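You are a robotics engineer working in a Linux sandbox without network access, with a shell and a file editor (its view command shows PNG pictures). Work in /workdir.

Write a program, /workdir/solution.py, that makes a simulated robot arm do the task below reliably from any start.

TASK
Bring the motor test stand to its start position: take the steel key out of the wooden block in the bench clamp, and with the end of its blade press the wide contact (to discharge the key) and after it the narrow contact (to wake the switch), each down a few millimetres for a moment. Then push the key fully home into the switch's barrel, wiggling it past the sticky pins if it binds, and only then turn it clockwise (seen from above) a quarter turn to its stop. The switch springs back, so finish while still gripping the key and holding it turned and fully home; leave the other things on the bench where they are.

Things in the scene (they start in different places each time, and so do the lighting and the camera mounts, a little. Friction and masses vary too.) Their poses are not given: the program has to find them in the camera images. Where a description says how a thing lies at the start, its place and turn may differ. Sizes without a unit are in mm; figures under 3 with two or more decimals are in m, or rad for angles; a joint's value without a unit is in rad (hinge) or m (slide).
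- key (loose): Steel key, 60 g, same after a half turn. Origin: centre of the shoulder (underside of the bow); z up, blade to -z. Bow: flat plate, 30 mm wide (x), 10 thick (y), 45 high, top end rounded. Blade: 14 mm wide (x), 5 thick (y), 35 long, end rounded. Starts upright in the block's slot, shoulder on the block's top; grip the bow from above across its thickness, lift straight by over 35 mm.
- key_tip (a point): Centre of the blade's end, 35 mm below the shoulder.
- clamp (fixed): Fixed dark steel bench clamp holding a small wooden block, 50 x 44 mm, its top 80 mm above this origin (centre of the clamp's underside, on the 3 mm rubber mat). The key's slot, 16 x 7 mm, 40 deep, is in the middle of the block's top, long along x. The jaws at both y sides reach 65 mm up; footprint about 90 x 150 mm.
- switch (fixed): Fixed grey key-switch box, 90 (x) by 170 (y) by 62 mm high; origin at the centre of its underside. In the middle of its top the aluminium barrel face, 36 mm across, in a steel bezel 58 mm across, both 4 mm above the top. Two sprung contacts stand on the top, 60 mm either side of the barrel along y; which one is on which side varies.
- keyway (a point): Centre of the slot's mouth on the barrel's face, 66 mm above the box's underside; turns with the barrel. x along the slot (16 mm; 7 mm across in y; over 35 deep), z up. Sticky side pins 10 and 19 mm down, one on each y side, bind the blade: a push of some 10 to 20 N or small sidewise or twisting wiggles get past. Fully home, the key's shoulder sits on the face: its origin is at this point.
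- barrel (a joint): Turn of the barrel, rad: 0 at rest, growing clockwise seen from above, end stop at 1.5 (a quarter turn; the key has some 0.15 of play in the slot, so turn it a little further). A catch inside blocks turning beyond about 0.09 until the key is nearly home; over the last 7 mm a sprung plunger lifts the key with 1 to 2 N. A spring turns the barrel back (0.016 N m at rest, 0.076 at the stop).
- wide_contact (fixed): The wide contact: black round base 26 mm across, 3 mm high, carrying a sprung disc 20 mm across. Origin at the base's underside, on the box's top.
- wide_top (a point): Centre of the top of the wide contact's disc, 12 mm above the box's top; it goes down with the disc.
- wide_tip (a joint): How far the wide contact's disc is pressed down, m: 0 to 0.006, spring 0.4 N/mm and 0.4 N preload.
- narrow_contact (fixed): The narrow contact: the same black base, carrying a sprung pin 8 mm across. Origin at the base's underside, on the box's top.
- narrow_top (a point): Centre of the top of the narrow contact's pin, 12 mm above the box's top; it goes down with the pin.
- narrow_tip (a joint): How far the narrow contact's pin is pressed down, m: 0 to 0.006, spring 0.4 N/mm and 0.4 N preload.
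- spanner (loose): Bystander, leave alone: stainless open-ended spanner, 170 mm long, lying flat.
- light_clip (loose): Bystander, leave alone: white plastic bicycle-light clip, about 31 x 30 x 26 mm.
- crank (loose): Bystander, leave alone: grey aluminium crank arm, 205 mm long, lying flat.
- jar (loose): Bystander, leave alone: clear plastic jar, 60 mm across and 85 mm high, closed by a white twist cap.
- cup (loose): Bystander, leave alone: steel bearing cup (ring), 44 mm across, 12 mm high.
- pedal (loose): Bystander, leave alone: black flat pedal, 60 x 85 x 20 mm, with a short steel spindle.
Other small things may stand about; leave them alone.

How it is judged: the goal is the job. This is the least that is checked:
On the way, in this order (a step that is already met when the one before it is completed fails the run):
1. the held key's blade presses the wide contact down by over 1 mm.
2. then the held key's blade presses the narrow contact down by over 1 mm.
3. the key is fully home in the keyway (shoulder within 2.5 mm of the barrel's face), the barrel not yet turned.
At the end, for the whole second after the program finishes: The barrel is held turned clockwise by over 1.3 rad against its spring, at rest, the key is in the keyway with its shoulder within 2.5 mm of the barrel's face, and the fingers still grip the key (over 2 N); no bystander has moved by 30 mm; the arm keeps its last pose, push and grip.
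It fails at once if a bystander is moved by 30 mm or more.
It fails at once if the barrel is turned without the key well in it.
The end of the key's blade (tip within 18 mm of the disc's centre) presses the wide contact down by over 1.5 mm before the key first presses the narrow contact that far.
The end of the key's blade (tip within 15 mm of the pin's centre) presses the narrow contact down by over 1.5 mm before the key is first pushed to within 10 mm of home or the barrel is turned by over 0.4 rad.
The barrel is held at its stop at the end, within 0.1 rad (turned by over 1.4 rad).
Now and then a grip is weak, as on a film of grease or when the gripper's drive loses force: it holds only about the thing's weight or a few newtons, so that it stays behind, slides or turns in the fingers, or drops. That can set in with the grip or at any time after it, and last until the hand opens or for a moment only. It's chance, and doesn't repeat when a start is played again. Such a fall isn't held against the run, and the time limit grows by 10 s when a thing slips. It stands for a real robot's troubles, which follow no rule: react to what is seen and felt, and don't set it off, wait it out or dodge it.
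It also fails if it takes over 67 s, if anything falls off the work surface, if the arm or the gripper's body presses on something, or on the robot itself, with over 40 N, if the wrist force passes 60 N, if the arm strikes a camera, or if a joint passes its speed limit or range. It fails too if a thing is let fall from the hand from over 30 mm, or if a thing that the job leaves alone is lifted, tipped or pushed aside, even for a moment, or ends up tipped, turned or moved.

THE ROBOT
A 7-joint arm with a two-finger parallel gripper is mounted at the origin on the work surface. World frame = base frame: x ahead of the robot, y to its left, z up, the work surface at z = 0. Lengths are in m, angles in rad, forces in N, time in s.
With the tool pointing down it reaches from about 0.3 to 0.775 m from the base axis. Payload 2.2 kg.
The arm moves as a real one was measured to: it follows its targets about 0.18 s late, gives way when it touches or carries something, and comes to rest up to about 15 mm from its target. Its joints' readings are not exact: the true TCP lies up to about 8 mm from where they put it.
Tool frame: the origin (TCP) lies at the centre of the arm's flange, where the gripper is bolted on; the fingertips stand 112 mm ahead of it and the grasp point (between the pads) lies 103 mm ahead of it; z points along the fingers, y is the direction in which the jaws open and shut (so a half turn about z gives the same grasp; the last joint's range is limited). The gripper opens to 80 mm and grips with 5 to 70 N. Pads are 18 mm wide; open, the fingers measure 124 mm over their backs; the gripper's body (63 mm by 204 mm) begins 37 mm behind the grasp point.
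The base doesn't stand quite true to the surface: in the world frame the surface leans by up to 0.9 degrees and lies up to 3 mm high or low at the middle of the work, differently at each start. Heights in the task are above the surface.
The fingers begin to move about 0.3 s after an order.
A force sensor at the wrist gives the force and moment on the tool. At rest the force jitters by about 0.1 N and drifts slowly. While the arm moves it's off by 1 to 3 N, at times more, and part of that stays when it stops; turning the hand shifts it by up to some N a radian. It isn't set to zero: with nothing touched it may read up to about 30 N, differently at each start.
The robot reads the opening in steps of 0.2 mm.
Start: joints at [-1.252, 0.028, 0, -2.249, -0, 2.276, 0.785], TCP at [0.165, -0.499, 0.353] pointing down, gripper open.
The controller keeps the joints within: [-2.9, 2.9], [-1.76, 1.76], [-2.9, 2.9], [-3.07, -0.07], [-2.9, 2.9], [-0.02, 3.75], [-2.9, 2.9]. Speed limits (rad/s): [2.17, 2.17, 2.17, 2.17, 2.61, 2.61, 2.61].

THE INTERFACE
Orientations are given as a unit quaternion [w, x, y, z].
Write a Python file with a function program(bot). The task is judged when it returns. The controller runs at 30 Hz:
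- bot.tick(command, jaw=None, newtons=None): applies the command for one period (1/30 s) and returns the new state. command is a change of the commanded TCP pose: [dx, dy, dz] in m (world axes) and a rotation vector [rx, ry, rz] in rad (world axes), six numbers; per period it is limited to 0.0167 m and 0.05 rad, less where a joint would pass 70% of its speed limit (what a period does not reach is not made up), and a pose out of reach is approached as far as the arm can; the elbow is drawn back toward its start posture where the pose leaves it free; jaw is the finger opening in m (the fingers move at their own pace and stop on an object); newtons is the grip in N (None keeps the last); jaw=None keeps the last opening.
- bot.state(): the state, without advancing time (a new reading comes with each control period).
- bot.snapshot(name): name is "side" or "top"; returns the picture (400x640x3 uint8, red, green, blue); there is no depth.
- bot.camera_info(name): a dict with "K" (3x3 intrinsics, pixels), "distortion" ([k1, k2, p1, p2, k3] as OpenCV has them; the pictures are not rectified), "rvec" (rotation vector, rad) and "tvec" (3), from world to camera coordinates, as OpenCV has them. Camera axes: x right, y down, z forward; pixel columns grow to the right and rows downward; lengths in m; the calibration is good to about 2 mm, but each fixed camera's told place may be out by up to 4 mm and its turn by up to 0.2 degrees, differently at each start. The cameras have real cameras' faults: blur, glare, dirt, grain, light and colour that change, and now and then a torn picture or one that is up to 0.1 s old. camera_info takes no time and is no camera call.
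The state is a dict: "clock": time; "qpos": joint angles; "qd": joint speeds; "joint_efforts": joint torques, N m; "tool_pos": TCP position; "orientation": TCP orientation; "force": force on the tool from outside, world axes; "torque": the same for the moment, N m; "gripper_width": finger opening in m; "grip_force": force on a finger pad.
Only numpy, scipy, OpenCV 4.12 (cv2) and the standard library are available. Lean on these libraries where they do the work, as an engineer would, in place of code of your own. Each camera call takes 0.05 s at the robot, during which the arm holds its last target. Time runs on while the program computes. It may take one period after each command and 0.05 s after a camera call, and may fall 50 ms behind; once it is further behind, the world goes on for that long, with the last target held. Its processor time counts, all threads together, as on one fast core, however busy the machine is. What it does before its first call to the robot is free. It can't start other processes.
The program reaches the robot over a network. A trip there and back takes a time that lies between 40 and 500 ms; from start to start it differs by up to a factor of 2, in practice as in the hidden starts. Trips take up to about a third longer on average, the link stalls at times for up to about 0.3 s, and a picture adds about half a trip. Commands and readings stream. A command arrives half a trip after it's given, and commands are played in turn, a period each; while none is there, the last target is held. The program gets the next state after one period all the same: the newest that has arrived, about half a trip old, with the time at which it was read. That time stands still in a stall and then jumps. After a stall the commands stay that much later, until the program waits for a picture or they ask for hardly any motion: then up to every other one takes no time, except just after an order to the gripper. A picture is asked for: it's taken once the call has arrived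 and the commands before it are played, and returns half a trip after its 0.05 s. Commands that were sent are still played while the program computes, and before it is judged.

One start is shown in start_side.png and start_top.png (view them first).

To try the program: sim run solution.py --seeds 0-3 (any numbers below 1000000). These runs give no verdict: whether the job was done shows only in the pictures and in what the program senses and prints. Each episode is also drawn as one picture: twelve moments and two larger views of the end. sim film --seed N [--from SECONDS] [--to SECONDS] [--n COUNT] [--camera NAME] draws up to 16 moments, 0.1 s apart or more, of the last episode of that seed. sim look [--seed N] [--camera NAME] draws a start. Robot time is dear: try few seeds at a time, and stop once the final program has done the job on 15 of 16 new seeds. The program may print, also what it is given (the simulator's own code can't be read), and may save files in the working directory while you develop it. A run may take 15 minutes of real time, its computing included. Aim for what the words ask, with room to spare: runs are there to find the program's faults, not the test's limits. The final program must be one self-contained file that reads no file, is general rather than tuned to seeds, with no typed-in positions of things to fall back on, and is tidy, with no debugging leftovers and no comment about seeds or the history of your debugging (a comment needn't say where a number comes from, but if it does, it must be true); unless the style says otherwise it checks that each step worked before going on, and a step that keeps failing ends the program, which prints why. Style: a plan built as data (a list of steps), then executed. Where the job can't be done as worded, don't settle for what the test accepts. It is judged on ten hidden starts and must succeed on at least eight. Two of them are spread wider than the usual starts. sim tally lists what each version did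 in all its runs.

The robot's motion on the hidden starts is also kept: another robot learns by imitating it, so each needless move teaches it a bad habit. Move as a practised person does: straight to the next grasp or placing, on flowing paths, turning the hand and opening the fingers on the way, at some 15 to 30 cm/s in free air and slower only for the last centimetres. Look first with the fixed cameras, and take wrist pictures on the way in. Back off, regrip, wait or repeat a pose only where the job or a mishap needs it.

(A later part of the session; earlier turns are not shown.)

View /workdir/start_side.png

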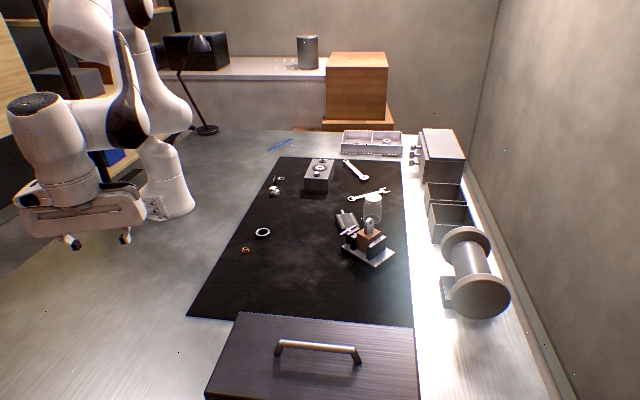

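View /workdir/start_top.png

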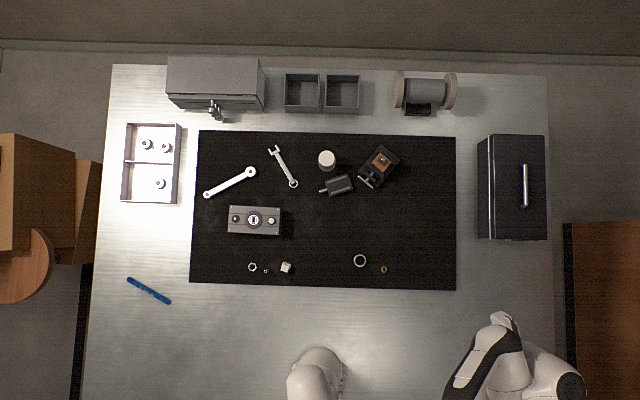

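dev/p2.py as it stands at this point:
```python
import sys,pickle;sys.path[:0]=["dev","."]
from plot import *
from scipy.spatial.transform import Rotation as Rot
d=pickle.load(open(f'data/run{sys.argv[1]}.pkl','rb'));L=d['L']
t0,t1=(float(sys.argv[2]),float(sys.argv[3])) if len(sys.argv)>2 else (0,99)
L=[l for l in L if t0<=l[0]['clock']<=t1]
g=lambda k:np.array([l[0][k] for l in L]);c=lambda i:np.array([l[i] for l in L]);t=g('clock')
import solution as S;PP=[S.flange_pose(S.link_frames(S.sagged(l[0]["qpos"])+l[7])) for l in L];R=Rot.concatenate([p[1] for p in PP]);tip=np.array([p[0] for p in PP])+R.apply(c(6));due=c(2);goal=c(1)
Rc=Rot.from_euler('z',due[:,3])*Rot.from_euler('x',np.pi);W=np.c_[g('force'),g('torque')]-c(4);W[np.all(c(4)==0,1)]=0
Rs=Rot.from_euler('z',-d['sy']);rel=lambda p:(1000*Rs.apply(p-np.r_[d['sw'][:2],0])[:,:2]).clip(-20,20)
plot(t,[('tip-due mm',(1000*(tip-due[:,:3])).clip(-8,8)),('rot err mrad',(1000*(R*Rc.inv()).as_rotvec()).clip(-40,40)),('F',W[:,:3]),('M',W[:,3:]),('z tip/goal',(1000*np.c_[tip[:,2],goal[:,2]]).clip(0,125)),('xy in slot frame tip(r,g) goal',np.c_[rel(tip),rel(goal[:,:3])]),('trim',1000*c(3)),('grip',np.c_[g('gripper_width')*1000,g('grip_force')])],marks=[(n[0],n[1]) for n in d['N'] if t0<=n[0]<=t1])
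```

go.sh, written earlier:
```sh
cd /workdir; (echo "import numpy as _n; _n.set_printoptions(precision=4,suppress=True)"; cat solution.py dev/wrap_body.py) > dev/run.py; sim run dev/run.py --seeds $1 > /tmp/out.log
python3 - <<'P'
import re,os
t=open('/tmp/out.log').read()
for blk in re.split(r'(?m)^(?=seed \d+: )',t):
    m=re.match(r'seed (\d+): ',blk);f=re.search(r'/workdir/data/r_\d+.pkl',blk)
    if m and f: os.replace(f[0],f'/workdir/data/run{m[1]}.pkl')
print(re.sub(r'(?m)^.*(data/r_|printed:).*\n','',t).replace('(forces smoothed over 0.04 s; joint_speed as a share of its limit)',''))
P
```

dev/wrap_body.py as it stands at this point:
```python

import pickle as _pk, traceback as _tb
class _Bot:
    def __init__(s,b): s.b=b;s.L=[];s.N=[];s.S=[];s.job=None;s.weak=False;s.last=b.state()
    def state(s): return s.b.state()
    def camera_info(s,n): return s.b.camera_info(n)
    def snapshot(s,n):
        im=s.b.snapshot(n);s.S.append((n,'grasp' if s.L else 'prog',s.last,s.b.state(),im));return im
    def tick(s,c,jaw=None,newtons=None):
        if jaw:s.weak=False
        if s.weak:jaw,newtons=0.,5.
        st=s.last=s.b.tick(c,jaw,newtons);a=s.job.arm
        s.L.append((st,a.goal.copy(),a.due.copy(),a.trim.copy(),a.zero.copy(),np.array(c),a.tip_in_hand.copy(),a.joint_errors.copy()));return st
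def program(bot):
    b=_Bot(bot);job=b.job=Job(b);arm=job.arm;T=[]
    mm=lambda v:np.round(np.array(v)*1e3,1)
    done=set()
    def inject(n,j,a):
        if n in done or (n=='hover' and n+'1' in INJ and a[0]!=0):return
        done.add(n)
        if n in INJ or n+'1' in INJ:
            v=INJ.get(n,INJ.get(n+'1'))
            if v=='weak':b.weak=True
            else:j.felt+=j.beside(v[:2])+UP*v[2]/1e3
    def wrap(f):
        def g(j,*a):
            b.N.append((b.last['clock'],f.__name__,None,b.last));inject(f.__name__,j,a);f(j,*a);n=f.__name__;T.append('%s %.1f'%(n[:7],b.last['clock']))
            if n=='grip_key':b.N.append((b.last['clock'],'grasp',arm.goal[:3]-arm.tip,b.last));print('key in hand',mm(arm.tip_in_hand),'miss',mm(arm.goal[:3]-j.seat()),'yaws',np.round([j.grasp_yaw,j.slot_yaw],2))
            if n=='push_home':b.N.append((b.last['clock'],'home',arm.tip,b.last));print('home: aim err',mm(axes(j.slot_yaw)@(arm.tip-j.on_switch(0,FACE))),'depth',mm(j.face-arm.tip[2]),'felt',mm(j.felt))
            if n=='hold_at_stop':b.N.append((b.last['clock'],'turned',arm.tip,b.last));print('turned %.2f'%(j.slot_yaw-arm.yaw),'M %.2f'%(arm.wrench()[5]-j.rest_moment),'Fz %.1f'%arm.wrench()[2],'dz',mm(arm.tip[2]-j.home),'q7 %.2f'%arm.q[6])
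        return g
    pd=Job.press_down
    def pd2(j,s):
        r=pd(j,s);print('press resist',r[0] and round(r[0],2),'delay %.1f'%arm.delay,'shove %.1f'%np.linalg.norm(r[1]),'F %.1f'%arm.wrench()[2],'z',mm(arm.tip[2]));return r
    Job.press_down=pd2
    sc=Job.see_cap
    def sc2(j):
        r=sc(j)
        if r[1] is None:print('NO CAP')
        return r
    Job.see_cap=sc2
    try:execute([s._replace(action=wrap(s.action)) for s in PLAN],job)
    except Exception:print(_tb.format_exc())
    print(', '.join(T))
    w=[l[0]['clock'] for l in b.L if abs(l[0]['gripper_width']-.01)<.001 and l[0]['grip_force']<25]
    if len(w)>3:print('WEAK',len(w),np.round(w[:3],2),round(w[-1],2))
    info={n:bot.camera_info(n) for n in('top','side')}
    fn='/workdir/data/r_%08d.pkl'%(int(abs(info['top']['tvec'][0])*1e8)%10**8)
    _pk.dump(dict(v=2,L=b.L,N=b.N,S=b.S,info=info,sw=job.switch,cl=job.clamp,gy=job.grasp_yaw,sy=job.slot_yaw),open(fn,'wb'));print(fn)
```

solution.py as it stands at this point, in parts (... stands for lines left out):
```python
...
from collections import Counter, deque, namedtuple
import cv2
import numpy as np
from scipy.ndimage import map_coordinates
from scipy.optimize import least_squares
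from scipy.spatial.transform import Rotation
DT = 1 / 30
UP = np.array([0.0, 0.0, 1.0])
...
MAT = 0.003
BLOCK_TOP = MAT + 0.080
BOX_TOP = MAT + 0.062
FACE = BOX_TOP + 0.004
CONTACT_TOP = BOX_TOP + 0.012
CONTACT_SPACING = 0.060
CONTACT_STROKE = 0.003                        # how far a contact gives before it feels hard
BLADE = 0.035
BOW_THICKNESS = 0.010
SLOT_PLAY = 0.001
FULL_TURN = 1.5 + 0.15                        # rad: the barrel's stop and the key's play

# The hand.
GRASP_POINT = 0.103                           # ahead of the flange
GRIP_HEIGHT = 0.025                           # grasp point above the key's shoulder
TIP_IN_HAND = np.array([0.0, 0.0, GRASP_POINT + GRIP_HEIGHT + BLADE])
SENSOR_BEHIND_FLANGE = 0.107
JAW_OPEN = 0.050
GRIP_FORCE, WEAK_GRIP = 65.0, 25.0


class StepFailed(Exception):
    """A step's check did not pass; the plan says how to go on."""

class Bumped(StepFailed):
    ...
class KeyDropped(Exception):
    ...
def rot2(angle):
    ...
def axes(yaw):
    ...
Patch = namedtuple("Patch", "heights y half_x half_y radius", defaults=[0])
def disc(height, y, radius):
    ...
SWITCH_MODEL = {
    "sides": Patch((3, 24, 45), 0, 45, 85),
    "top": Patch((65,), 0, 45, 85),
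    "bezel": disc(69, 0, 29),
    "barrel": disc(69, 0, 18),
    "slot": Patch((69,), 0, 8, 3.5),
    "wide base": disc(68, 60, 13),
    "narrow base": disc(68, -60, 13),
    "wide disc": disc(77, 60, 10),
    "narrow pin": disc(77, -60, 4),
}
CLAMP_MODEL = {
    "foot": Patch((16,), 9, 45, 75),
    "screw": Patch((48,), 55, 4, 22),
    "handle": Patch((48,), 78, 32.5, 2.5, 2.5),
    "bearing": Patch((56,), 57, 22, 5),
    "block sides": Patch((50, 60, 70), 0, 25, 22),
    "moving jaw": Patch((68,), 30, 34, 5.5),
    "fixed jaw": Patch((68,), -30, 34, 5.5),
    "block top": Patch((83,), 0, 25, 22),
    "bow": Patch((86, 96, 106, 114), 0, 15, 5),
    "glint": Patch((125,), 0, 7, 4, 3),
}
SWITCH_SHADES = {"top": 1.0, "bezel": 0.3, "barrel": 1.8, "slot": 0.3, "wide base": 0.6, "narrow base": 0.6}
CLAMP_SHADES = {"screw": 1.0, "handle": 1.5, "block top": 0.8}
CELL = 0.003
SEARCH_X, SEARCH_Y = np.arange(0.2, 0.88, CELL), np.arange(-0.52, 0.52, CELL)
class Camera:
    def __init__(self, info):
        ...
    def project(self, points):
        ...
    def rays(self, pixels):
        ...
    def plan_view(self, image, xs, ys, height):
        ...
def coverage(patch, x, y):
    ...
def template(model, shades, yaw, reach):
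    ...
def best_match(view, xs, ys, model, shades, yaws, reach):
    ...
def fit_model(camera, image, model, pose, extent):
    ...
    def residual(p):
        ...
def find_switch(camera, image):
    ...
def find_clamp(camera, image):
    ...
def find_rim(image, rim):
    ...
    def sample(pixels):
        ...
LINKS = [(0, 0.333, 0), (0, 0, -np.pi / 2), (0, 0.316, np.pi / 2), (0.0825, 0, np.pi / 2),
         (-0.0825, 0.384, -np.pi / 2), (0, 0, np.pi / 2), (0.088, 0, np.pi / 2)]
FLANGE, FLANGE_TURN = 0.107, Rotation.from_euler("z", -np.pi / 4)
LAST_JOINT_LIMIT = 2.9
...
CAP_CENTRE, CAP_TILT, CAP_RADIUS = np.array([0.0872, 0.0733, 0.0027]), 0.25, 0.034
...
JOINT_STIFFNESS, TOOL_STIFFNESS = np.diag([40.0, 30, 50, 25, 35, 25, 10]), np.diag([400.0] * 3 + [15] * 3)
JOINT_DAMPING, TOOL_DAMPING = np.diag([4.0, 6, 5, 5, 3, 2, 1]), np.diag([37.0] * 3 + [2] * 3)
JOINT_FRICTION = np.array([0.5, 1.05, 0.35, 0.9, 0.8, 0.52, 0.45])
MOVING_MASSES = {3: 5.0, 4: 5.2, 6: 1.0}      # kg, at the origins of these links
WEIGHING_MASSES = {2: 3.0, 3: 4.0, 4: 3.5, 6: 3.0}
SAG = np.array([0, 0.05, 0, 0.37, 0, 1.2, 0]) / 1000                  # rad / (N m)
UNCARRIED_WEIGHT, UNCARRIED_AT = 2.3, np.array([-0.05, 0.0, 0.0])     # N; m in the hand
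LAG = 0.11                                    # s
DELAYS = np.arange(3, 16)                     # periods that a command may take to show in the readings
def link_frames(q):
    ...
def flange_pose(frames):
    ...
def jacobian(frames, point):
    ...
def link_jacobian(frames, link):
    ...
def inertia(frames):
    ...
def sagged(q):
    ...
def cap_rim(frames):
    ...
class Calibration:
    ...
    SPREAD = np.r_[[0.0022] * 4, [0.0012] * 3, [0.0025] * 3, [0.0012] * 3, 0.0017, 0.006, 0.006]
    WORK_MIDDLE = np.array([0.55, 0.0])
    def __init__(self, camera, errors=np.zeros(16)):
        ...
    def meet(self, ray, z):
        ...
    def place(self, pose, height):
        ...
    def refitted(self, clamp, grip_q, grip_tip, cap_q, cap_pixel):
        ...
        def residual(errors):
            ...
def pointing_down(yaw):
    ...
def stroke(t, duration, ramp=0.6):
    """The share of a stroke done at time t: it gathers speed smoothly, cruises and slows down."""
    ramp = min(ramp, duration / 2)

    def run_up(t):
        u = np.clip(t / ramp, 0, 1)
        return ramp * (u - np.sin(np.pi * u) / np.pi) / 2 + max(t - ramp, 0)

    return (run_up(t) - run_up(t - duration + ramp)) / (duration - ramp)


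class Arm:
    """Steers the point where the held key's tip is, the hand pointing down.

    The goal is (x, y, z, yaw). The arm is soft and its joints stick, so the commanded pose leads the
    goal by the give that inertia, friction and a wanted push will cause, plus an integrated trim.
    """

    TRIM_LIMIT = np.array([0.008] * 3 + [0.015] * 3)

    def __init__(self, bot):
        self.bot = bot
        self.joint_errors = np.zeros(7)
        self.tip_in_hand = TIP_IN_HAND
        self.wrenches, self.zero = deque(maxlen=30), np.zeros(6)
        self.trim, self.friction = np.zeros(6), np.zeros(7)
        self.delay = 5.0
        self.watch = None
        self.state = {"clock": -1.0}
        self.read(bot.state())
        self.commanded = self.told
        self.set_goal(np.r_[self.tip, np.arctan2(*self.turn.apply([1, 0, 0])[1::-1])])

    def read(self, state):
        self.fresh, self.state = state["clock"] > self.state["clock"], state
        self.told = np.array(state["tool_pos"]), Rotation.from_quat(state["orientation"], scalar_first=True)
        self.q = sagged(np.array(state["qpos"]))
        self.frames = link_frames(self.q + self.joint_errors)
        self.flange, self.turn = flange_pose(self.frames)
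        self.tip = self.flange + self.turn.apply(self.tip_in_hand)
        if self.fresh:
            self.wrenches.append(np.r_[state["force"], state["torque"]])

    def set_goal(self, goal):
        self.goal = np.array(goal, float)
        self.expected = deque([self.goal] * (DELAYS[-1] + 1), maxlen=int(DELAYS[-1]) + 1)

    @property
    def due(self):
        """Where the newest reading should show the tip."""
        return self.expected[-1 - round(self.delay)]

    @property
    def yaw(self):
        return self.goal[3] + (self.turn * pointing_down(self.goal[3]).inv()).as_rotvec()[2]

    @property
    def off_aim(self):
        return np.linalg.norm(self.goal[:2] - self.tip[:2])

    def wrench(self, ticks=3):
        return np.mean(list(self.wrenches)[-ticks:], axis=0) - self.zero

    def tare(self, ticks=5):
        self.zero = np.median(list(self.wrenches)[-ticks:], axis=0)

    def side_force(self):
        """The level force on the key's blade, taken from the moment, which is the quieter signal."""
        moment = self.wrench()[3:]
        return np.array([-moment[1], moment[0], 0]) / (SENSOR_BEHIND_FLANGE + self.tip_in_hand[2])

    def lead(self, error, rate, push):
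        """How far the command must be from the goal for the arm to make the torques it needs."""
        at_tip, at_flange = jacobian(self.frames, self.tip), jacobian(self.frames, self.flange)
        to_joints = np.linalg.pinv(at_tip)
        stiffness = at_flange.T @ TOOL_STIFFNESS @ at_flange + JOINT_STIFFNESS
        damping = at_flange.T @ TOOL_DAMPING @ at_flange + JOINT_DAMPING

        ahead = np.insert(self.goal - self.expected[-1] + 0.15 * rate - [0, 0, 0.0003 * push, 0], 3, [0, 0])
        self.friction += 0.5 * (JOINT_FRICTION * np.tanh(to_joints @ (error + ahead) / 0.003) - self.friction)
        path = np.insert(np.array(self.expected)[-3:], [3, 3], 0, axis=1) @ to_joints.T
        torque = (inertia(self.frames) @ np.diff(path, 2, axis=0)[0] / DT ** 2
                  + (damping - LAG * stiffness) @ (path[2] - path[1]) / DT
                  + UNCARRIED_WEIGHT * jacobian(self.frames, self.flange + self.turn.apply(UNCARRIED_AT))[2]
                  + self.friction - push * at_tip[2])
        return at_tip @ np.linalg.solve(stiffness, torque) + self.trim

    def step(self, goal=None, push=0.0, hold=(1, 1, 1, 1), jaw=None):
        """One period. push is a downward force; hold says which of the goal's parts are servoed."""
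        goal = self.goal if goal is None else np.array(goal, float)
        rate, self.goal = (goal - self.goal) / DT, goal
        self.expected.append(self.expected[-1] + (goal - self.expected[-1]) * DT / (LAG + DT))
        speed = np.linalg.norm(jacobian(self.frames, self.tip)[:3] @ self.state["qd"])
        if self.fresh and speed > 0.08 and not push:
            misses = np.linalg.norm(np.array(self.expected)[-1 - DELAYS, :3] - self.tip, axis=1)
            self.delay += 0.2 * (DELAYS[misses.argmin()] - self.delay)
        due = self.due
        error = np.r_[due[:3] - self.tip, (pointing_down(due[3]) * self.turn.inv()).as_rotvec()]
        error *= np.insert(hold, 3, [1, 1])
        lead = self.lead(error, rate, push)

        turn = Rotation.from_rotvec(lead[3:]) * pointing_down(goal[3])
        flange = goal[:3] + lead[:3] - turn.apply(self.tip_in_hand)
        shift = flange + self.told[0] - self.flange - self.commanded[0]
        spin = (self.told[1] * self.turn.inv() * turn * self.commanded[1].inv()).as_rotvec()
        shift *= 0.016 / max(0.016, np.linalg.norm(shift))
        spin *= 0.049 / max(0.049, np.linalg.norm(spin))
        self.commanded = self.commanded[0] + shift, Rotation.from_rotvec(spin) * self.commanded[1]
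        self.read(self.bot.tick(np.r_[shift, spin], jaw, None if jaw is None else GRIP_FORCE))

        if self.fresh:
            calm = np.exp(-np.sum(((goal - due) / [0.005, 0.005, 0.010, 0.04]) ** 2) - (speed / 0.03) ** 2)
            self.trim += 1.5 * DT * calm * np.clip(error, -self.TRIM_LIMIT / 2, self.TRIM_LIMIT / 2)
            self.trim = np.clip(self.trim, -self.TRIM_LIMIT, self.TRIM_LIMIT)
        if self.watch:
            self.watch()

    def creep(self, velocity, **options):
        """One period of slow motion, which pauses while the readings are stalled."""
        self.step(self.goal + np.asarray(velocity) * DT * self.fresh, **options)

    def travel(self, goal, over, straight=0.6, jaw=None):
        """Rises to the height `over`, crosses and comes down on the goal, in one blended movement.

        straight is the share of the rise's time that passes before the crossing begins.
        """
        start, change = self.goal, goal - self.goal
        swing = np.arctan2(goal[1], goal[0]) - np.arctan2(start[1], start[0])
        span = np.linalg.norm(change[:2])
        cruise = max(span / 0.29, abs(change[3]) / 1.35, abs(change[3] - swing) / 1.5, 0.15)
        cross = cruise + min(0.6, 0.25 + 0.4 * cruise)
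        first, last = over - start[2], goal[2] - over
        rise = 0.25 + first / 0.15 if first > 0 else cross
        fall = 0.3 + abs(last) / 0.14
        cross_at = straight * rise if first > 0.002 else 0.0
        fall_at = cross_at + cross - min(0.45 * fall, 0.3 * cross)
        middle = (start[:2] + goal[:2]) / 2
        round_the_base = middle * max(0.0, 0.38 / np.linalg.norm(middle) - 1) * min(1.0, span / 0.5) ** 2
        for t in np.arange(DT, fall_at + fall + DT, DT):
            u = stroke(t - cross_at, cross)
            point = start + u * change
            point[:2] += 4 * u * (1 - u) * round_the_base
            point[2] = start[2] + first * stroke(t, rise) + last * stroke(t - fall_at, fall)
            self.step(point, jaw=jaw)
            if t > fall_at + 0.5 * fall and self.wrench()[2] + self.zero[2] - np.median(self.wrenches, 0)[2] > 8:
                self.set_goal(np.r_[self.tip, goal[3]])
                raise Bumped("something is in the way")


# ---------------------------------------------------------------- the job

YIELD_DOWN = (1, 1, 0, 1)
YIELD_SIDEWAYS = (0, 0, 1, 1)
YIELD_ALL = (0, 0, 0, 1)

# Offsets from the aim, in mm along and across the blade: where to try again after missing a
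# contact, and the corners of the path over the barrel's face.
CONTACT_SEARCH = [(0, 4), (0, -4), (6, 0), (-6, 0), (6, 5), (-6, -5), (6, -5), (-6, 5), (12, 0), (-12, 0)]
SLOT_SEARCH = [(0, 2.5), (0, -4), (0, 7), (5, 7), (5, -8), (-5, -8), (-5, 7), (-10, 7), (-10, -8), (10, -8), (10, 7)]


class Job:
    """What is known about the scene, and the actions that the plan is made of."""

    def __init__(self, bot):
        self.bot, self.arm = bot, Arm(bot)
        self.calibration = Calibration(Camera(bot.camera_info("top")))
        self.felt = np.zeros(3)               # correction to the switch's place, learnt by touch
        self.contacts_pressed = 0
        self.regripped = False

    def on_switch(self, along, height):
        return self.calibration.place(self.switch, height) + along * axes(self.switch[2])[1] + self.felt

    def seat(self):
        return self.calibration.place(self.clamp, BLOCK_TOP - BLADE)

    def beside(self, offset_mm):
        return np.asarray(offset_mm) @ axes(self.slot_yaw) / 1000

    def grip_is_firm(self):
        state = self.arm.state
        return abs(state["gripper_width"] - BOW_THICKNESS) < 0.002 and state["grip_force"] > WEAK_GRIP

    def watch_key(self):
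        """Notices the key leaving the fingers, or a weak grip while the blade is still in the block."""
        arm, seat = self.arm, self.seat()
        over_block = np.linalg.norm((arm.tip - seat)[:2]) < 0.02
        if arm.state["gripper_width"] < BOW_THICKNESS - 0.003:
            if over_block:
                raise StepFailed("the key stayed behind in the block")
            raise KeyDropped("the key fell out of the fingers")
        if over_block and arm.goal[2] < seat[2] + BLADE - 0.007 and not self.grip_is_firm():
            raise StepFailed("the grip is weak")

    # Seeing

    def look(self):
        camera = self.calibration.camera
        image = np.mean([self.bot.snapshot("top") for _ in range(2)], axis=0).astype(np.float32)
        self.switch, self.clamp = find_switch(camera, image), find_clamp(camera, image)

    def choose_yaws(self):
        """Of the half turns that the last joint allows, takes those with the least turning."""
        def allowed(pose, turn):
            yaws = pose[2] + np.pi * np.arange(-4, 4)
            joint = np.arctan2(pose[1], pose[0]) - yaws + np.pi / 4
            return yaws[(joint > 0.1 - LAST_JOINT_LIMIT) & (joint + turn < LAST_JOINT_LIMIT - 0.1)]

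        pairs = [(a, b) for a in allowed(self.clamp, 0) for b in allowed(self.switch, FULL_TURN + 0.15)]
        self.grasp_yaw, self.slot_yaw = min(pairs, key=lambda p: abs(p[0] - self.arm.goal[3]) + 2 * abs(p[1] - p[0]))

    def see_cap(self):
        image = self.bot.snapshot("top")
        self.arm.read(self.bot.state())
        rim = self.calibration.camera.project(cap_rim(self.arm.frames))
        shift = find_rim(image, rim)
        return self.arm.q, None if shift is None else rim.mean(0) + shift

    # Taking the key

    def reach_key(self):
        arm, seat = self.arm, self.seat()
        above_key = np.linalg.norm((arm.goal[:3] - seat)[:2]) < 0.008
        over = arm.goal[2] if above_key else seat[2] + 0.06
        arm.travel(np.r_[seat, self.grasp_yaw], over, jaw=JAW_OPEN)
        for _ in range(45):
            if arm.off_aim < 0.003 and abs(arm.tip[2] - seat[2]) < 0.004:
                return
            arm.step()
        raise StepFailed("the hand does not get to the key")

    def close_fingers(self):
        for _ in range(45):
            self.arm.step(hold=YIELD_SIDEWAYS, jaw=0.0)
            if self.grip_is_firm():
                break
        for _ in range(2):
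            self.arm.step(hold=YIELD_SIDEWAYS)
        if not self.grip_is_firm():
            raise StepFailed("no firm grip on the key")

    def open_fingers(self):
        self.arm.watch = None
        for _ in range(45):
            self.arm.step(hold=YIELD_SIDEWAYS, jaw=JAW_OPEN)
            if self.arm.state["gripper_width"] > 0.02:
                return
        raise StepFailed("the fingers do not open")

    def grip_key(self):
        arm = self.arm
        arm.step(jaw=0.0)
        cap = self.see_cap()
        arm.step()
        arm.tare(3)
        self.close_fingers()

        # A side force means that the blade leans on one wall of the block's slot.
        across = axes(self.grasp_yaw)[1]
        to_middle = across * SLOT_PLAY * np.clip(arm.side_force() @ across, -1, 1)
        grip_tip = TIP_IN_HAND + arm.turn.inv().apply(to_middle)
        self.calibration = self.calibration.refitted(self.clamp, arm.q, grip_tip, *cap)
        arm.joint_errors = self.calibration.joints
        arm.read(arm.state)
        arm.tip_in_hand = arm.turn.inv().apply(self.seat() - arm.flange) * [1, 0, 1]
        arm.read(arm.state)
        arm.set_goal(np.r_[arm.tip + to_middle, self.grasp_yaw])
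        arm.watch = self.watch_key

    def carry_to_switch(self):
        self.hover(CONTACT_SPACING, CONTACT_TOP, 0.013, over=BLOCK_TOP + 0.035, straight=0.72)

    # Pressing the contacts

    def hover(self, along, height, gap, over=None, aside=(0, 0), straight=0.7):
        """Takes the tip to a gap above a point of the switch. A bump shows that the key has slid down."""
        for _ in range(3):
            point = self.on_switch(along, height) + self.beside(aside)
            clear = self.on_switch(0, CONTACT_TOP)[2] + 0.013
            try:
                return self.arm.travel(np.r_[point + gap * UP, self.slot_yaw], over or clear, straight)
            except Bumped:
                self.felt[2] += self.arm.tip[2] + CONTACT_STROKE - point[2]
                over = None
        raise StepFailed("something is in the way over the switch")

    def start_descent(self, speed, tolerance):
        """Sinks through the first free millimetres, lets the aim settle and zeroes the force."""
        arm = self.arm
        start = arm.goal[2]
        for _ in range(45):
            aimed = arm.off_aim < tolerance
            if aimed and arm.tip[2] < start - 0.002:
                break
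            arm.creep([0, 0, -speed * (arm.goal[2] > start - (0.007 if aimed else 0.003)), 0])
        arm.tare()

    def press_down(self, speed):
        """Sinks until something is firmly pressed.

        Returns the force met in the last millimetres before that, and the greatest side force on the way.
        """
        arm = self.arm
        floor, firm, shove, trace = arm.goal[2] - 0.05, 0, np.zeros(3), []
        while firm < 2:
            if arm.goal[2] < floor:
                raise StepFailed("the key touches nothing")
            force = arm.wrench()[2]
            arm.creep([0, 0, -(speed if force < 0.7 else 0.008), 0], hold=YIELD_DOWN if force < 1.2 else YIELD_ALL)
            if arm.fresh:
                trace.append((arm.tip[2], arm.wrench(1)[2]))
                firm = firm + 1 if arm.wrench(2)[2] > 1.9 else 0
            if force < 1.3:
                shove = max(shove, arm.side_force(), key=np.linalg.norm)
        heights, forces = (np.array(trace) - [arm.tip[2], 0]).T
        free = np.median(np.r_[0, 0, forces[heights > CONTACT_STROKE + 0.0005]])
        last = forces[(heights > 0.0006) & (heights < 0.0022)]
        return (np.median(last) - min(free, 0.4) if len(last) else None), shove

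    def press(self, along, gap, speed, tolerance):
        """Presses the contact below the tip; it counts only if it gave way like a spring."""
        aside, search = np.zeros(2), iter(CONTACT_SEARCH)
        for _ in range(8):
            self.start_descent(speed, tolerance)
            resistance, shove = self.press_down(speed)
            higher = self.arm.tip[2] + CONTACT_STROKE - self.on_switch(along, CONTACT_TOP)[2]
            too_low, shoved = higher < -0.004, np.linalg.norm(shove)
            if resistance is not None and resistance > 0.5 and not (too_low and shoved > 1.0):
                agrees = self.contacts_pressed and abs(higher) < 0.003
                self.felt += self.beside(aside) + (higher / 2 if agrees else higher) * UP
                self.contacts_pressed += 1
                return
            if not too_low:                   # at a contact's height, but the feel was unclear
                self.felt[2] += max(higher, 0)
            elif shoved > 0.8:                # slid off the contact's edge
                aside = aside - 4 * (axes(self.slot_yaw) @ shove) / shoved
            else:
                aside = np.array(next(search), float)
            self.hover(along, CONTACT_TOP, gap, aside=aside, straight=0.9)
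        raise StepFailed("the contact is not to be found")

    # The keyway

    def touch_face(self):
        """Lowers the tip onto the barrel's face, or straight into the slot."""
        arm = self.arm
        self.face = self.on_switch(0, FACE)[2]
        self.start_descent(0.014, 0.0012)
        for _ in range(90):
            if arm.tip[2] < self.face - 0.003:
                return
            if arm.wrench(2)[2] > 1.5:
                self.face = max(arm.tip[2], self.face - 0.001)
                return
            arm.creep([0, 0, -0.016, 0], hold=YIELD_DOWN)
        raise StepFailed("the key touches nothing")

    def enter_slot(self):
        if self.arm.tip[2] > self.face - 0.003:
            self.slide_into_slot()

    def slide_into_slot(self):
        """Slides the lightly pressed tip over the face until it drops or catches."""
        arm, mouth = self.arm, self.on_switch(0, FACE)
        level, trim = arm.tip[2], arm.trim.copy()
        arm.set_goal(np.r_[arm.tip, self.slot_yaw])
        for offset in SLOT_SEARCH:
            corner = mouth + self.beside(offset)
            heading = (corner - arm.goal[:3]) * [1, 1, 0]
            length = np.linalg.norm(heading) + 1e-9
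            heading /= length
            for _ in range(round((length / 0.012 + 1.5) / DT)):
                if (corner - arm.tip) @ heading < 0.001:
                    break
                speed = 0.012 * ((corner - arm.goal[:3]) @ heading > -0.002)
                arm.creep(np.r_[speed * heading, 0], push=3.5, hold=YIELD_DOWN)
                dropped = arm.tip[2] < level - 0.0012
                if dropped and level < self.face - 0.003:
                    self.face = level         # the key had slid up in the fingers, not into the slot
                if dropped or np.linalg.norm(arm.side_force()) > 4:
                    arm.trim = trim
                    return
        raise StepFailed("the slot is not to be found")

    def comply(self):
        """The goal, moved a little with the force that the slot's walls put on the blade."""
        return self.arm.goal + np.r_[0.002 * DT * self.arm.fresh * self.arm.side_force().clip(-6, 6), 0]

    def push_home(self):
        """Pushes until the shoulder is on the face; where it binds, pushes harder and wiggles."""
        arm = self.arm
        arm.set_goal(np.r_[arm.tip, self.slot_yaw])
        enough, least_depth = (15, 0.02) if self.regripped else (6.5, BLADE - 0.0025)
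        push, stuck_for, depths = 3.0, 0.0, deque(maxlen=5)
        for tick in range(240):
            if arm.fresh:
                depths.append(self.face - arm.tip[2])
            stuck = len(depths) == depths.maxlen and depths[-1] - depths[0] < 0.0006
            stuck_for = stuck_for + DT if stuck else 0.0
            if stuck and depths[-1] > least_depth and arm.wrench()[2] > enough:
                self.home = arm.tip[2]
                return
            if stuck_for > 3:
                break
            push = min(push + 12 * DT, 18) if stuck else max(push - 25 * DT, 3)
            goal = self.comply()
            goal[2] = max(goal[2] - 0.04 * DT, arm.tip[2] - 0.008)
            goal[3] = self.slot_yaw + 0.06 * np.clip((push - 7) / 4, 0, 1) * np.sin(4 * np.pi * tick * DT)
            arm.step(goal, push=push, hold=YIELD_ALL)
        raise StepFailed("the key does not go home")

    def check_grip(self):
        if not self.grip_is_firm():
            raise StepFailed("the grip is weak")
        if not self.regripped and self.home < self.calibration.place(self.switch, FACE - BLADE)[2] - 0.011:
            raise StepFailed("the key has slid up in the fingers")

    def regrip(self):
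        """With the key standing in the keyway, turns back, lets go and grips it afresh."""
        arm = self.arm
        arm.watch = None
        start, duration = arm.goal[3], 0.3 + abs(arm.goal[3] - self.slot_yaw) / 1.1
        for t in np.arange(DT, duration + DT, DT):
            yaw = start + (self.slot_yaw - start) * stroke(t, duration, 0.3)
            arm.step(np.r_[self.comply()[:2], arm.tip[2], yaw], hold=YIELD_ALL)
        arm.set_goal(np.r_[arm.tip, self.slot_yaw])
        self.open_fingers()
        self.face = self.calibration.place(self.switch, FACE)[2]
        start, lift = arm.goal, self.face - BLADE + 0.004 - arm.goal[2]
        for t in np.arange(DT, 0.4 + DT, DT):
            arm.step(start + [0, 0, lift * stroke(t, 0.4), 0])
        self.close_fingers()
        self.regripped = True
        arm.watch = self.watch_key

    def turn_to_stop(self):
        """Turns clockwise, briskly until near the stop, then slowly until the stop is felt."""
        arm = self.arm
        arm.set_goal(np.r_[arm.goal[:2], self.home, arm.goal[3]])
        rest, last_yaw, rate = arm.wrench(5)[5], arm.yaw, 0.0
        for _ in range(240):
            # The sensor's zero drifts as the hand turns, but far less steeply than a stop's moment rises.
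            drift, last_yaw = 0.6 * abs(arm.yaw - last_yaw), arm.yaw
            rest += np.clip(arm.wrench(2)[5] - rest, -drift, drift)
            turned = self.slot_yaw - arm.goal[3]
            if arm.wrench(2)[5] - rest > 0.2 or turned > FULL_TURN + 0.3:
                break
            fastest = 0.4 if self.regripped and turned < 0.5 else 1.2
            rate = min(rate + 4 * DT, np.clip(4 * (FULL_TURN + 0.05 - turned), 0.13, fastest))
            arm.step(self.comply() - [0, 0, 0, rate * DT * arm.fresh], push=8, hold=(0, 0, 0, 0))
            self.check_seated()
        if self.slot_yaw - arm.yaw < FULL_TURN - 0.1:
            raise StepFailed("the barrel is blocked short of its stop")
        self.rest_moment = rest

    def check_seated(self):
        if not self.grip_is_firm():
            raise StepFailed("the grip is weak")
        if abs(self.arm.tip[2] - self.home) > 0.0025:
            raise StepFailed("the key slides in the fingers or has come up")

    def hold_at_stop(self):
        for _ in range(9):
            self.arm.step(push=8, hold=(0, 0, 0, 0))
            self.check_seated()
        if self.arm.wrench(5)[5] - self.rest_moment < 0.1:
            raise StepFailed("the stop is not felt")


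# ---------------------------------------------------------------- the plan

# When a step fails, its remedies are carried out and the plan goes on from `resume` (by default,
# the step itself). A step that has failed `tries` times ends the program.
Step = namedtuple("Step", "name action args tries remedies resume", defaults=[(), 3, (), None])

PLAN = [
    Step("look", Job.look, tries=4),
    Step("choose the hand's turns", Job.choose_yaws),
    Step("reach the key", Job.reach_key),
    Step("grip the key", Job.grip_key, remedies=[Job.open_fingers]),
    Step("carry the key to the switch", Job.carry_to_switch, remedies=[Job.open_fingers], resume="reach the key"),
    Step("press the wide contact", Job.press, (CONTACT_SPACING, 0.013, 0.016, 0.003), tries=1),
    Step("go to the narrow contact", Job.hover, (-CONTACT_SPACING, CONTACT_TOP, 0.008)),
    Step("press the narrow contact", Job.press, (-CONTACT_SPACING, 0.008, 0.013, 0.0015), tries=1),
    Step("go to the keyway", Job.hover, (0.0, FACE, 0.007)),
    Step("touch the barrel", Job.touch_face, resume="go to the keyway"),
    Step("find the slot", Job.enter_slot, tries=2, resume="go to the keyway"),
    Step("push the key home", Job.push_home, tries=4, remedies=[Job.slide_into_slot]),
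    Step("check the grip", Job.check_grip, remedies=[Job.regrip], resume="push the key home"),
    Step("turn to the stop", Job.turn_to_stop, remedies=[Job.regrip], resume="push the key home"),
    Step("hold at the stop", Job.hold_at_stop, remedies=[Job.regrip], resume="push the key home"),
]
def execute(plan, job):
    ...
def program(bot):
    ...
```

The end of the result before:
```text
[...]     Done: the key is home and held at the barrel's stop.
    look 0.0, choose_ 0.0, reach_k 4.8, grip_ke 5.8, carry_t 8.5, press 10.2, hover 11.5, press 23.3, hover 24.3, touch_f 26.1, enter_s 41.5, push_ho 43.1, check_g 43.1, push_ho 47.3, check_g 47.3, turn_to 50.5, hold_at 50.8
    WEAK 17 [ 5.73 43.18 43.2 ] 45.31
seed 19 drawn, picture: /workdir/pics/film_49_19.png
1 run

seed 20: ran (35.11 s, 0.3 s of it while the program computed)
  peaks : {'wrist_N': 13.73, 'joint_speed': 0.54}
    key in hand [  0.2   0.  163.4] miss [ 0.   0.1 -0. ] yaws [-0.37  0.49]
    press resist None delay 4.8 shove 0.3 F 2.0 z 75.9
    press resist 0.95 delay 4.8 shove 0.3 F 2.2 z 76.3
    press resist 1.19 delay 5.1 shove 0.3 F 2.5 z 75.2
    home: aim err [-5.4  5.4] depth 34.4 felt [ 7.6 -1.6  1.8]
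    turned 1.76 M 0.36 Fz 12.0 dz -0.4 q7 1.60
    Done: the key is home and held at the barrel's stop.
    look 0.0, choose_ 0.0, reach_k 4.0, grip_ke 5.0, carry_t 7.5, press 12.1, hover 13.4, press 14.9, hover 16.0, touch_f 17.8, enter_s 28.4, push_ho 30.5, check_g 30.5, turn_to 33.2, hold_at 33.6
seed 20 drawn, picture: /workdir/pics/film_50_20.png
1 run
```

```bash
cd /workdir; python3 - <<'E'
s=open('solution.py').read()
def rep(a,b):
    global s
    assert s.count(a)==1,a
    s=s.replace(a,b)
rep('''        """Presses the contact below the tip; it counts only if it gave way like a spring."""
''','''        """Presses the contact below the tip.

        It counts only if something gave way like a spring at the contact's height. A lower spring is
        believed only if it pushes straight up, since sliding off an edge feels springy too.
        """
''')
rep('''            too_low, shoved = higher < -0.004, np.linalg.norm(shove)
            if resistance is not None and resistance > 0.5 and not (too_low and shoved > 1.0):
''','''            too_low, shoved = higher < (-0.004 if self.contacts_pressed else -0.009), np.linalg.norm(shove)
            if (resistance > 0.8 and shoved < 0.55) if too_low else resistance > 0.5:
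''')
rep("if len(last) else None), shove","if len(last) else 0.0), shove")
rep("elif shoved > 0.8:                # slid off the contact's edge","elif shoved > 0.9:                # slid off the contact's edge")
rep("                dropped = arm.tip[2] < level - 0.0012\n","                level = max(level, arm.tip[2])\n                dropped = arm.tip[2] < level - 0.0012\n")
rep("straight=0.72","straight=0.64");rep("JAW_OPEN = 0.050","JAW_OPEN = 0.046")
rep("Job.grip_key, remedies","Job.grip_key, tries=5, remedies")
rep('''    Step("carry the key to the switch", Job.carry_to_switch, remedies''','''    Step("carry the key to the switch", Job.carry_to_switch, tries=6,
         remedies''')
for n in("check_grip","turn_to_stop","hold_at_stop"):rep(f"Job.{n}, remedies",f"Job.{n}, tries=4, remedies")
open('solution.py','w').write(s)
w=open('dev/wrap_body.py').read()
w=w.replace("if s.weak:jaw,newtons=0.,5.","if s.weak:jaw,newtons=(0.0104 if s.weak=='loose' else 0.),5.").replace("if v=='weak':b.weak=True","if v in('weak','loose'):b.weak=v")
open('dev/wrap_body.py','w').write(w)
E
bash dev/go.sh 19-19 "dict(hover=(9,0,0))"; bash dev/go.sh 21-21 "dict(push_home='loose')"; python3 dev/p2.py 21 12 40
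```

View /tmp/p.png

```text
seed 19: ran (51.48 s, 0.37 s of it while the program computed)
  peaks : {'wrist_N': 14.17, 'joint_speed': 0.43}
    key in hand [ -2.2  -0.  162.2] miss [-0.3 -0.6  0. ] yaws [-0.49  0.04]
    'carry the key to the switch': the grip is weak; trying again.
    key in hand [ -2.4   0.  164.1] miss [-0.3 -0.6 -0. ] yaws [-0.49  0.04]
    press resist 1.1 delay 4.8 shove 0.3 F 2.2 z 71.5
    press resist -0.06 delay 8.8 shove 0.3 F 2.7 z 64.5
    press resist 0.02 delay 8.8 shove 0.2 F 2.2 z 64.4
    press resist 0.16 delay 8.8 shove 0.3 F 2.1 z 64.4
    press resist 1.02 delay 8.7 shove 1.1 F 2.1 z 61.5
    press resist 0.14 delay 7.9 shove 0.3 F 2.3 z 64.4
    press resist 1.07 delay 7.7 shove 0.3 F 2.1 z 70.4
    home: aim err [-5.3 -0.5] depth 34.4 felt [ 3.   0.1 -3.3]
    turned 1.74 M 0.32 Fz 12.9 dz -0.2 q7 1.96
    Done: the key is home and held at the barrel's stop.
    look 0.0, choose_ 0.0, reach_k 4.8, grip_ke 5.8, reach_k 7.1, grip_ke 8.0, carry_t 10.7, press 12.7, hover 14.0, press 32.8, hover 33.9, touch_f 35.8, enter_s 45.8, push_ho 47.4, check_g 47.4, turn_to 49.8, hold_at 50.1
    WEAK 13 [5.93 5.97 6.  ] 7.91
seed 19 drawn, picture: /workdir/pics/film_51_19.png
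1 run

seed 21: ran (25.37 s, 0.33 s of it while the program computed)
  peaks : {'wrist_N': 21.37, 'joint_speed': 0.42}
    key in hand [ -0.8  -0.  161.4] miss [ 0.1  0.2 -0. ] yaws [2.5  2.75]
    press resist 0.89 delay 6.7 shove 0.3 F 2.3 z 74.1
    press resist 1.1 delay 7.6 shove 0.3 F 2.0 z 72.3
    home: aim err [ 0.6 -0.2] depth 35.3 felt [ 0.   0.  -0.8]
    'check the grip': the grip is weak; trying again.
    home: aim err [ 1.2 -0.1] depth 50.4 felt [ 0.   0.  -0.8]
    turned 1.75 M 0.37 Fz 11.8 dz 0.4 q7 -0.03
    Done: the key is home and held at the barrel's stop.
    look 0.0, choose_ 0.0, reach_k 4.5, grip_ke 5.4, carry_t 7.8, press 9.2, hover 10.6, press 12.2, hover 13.3, touch_f 14.3, enter_s 14.3, push_ho 15.6, push_ho 20.3, check_g 20.3, turn_to 23.6, hold_at 23.9
    WEAK 59 [ 5.32 14.54 14.58] 17.81
seed 21 drawn, picture: /workdir/pics/film_52_21.png
1 run
```

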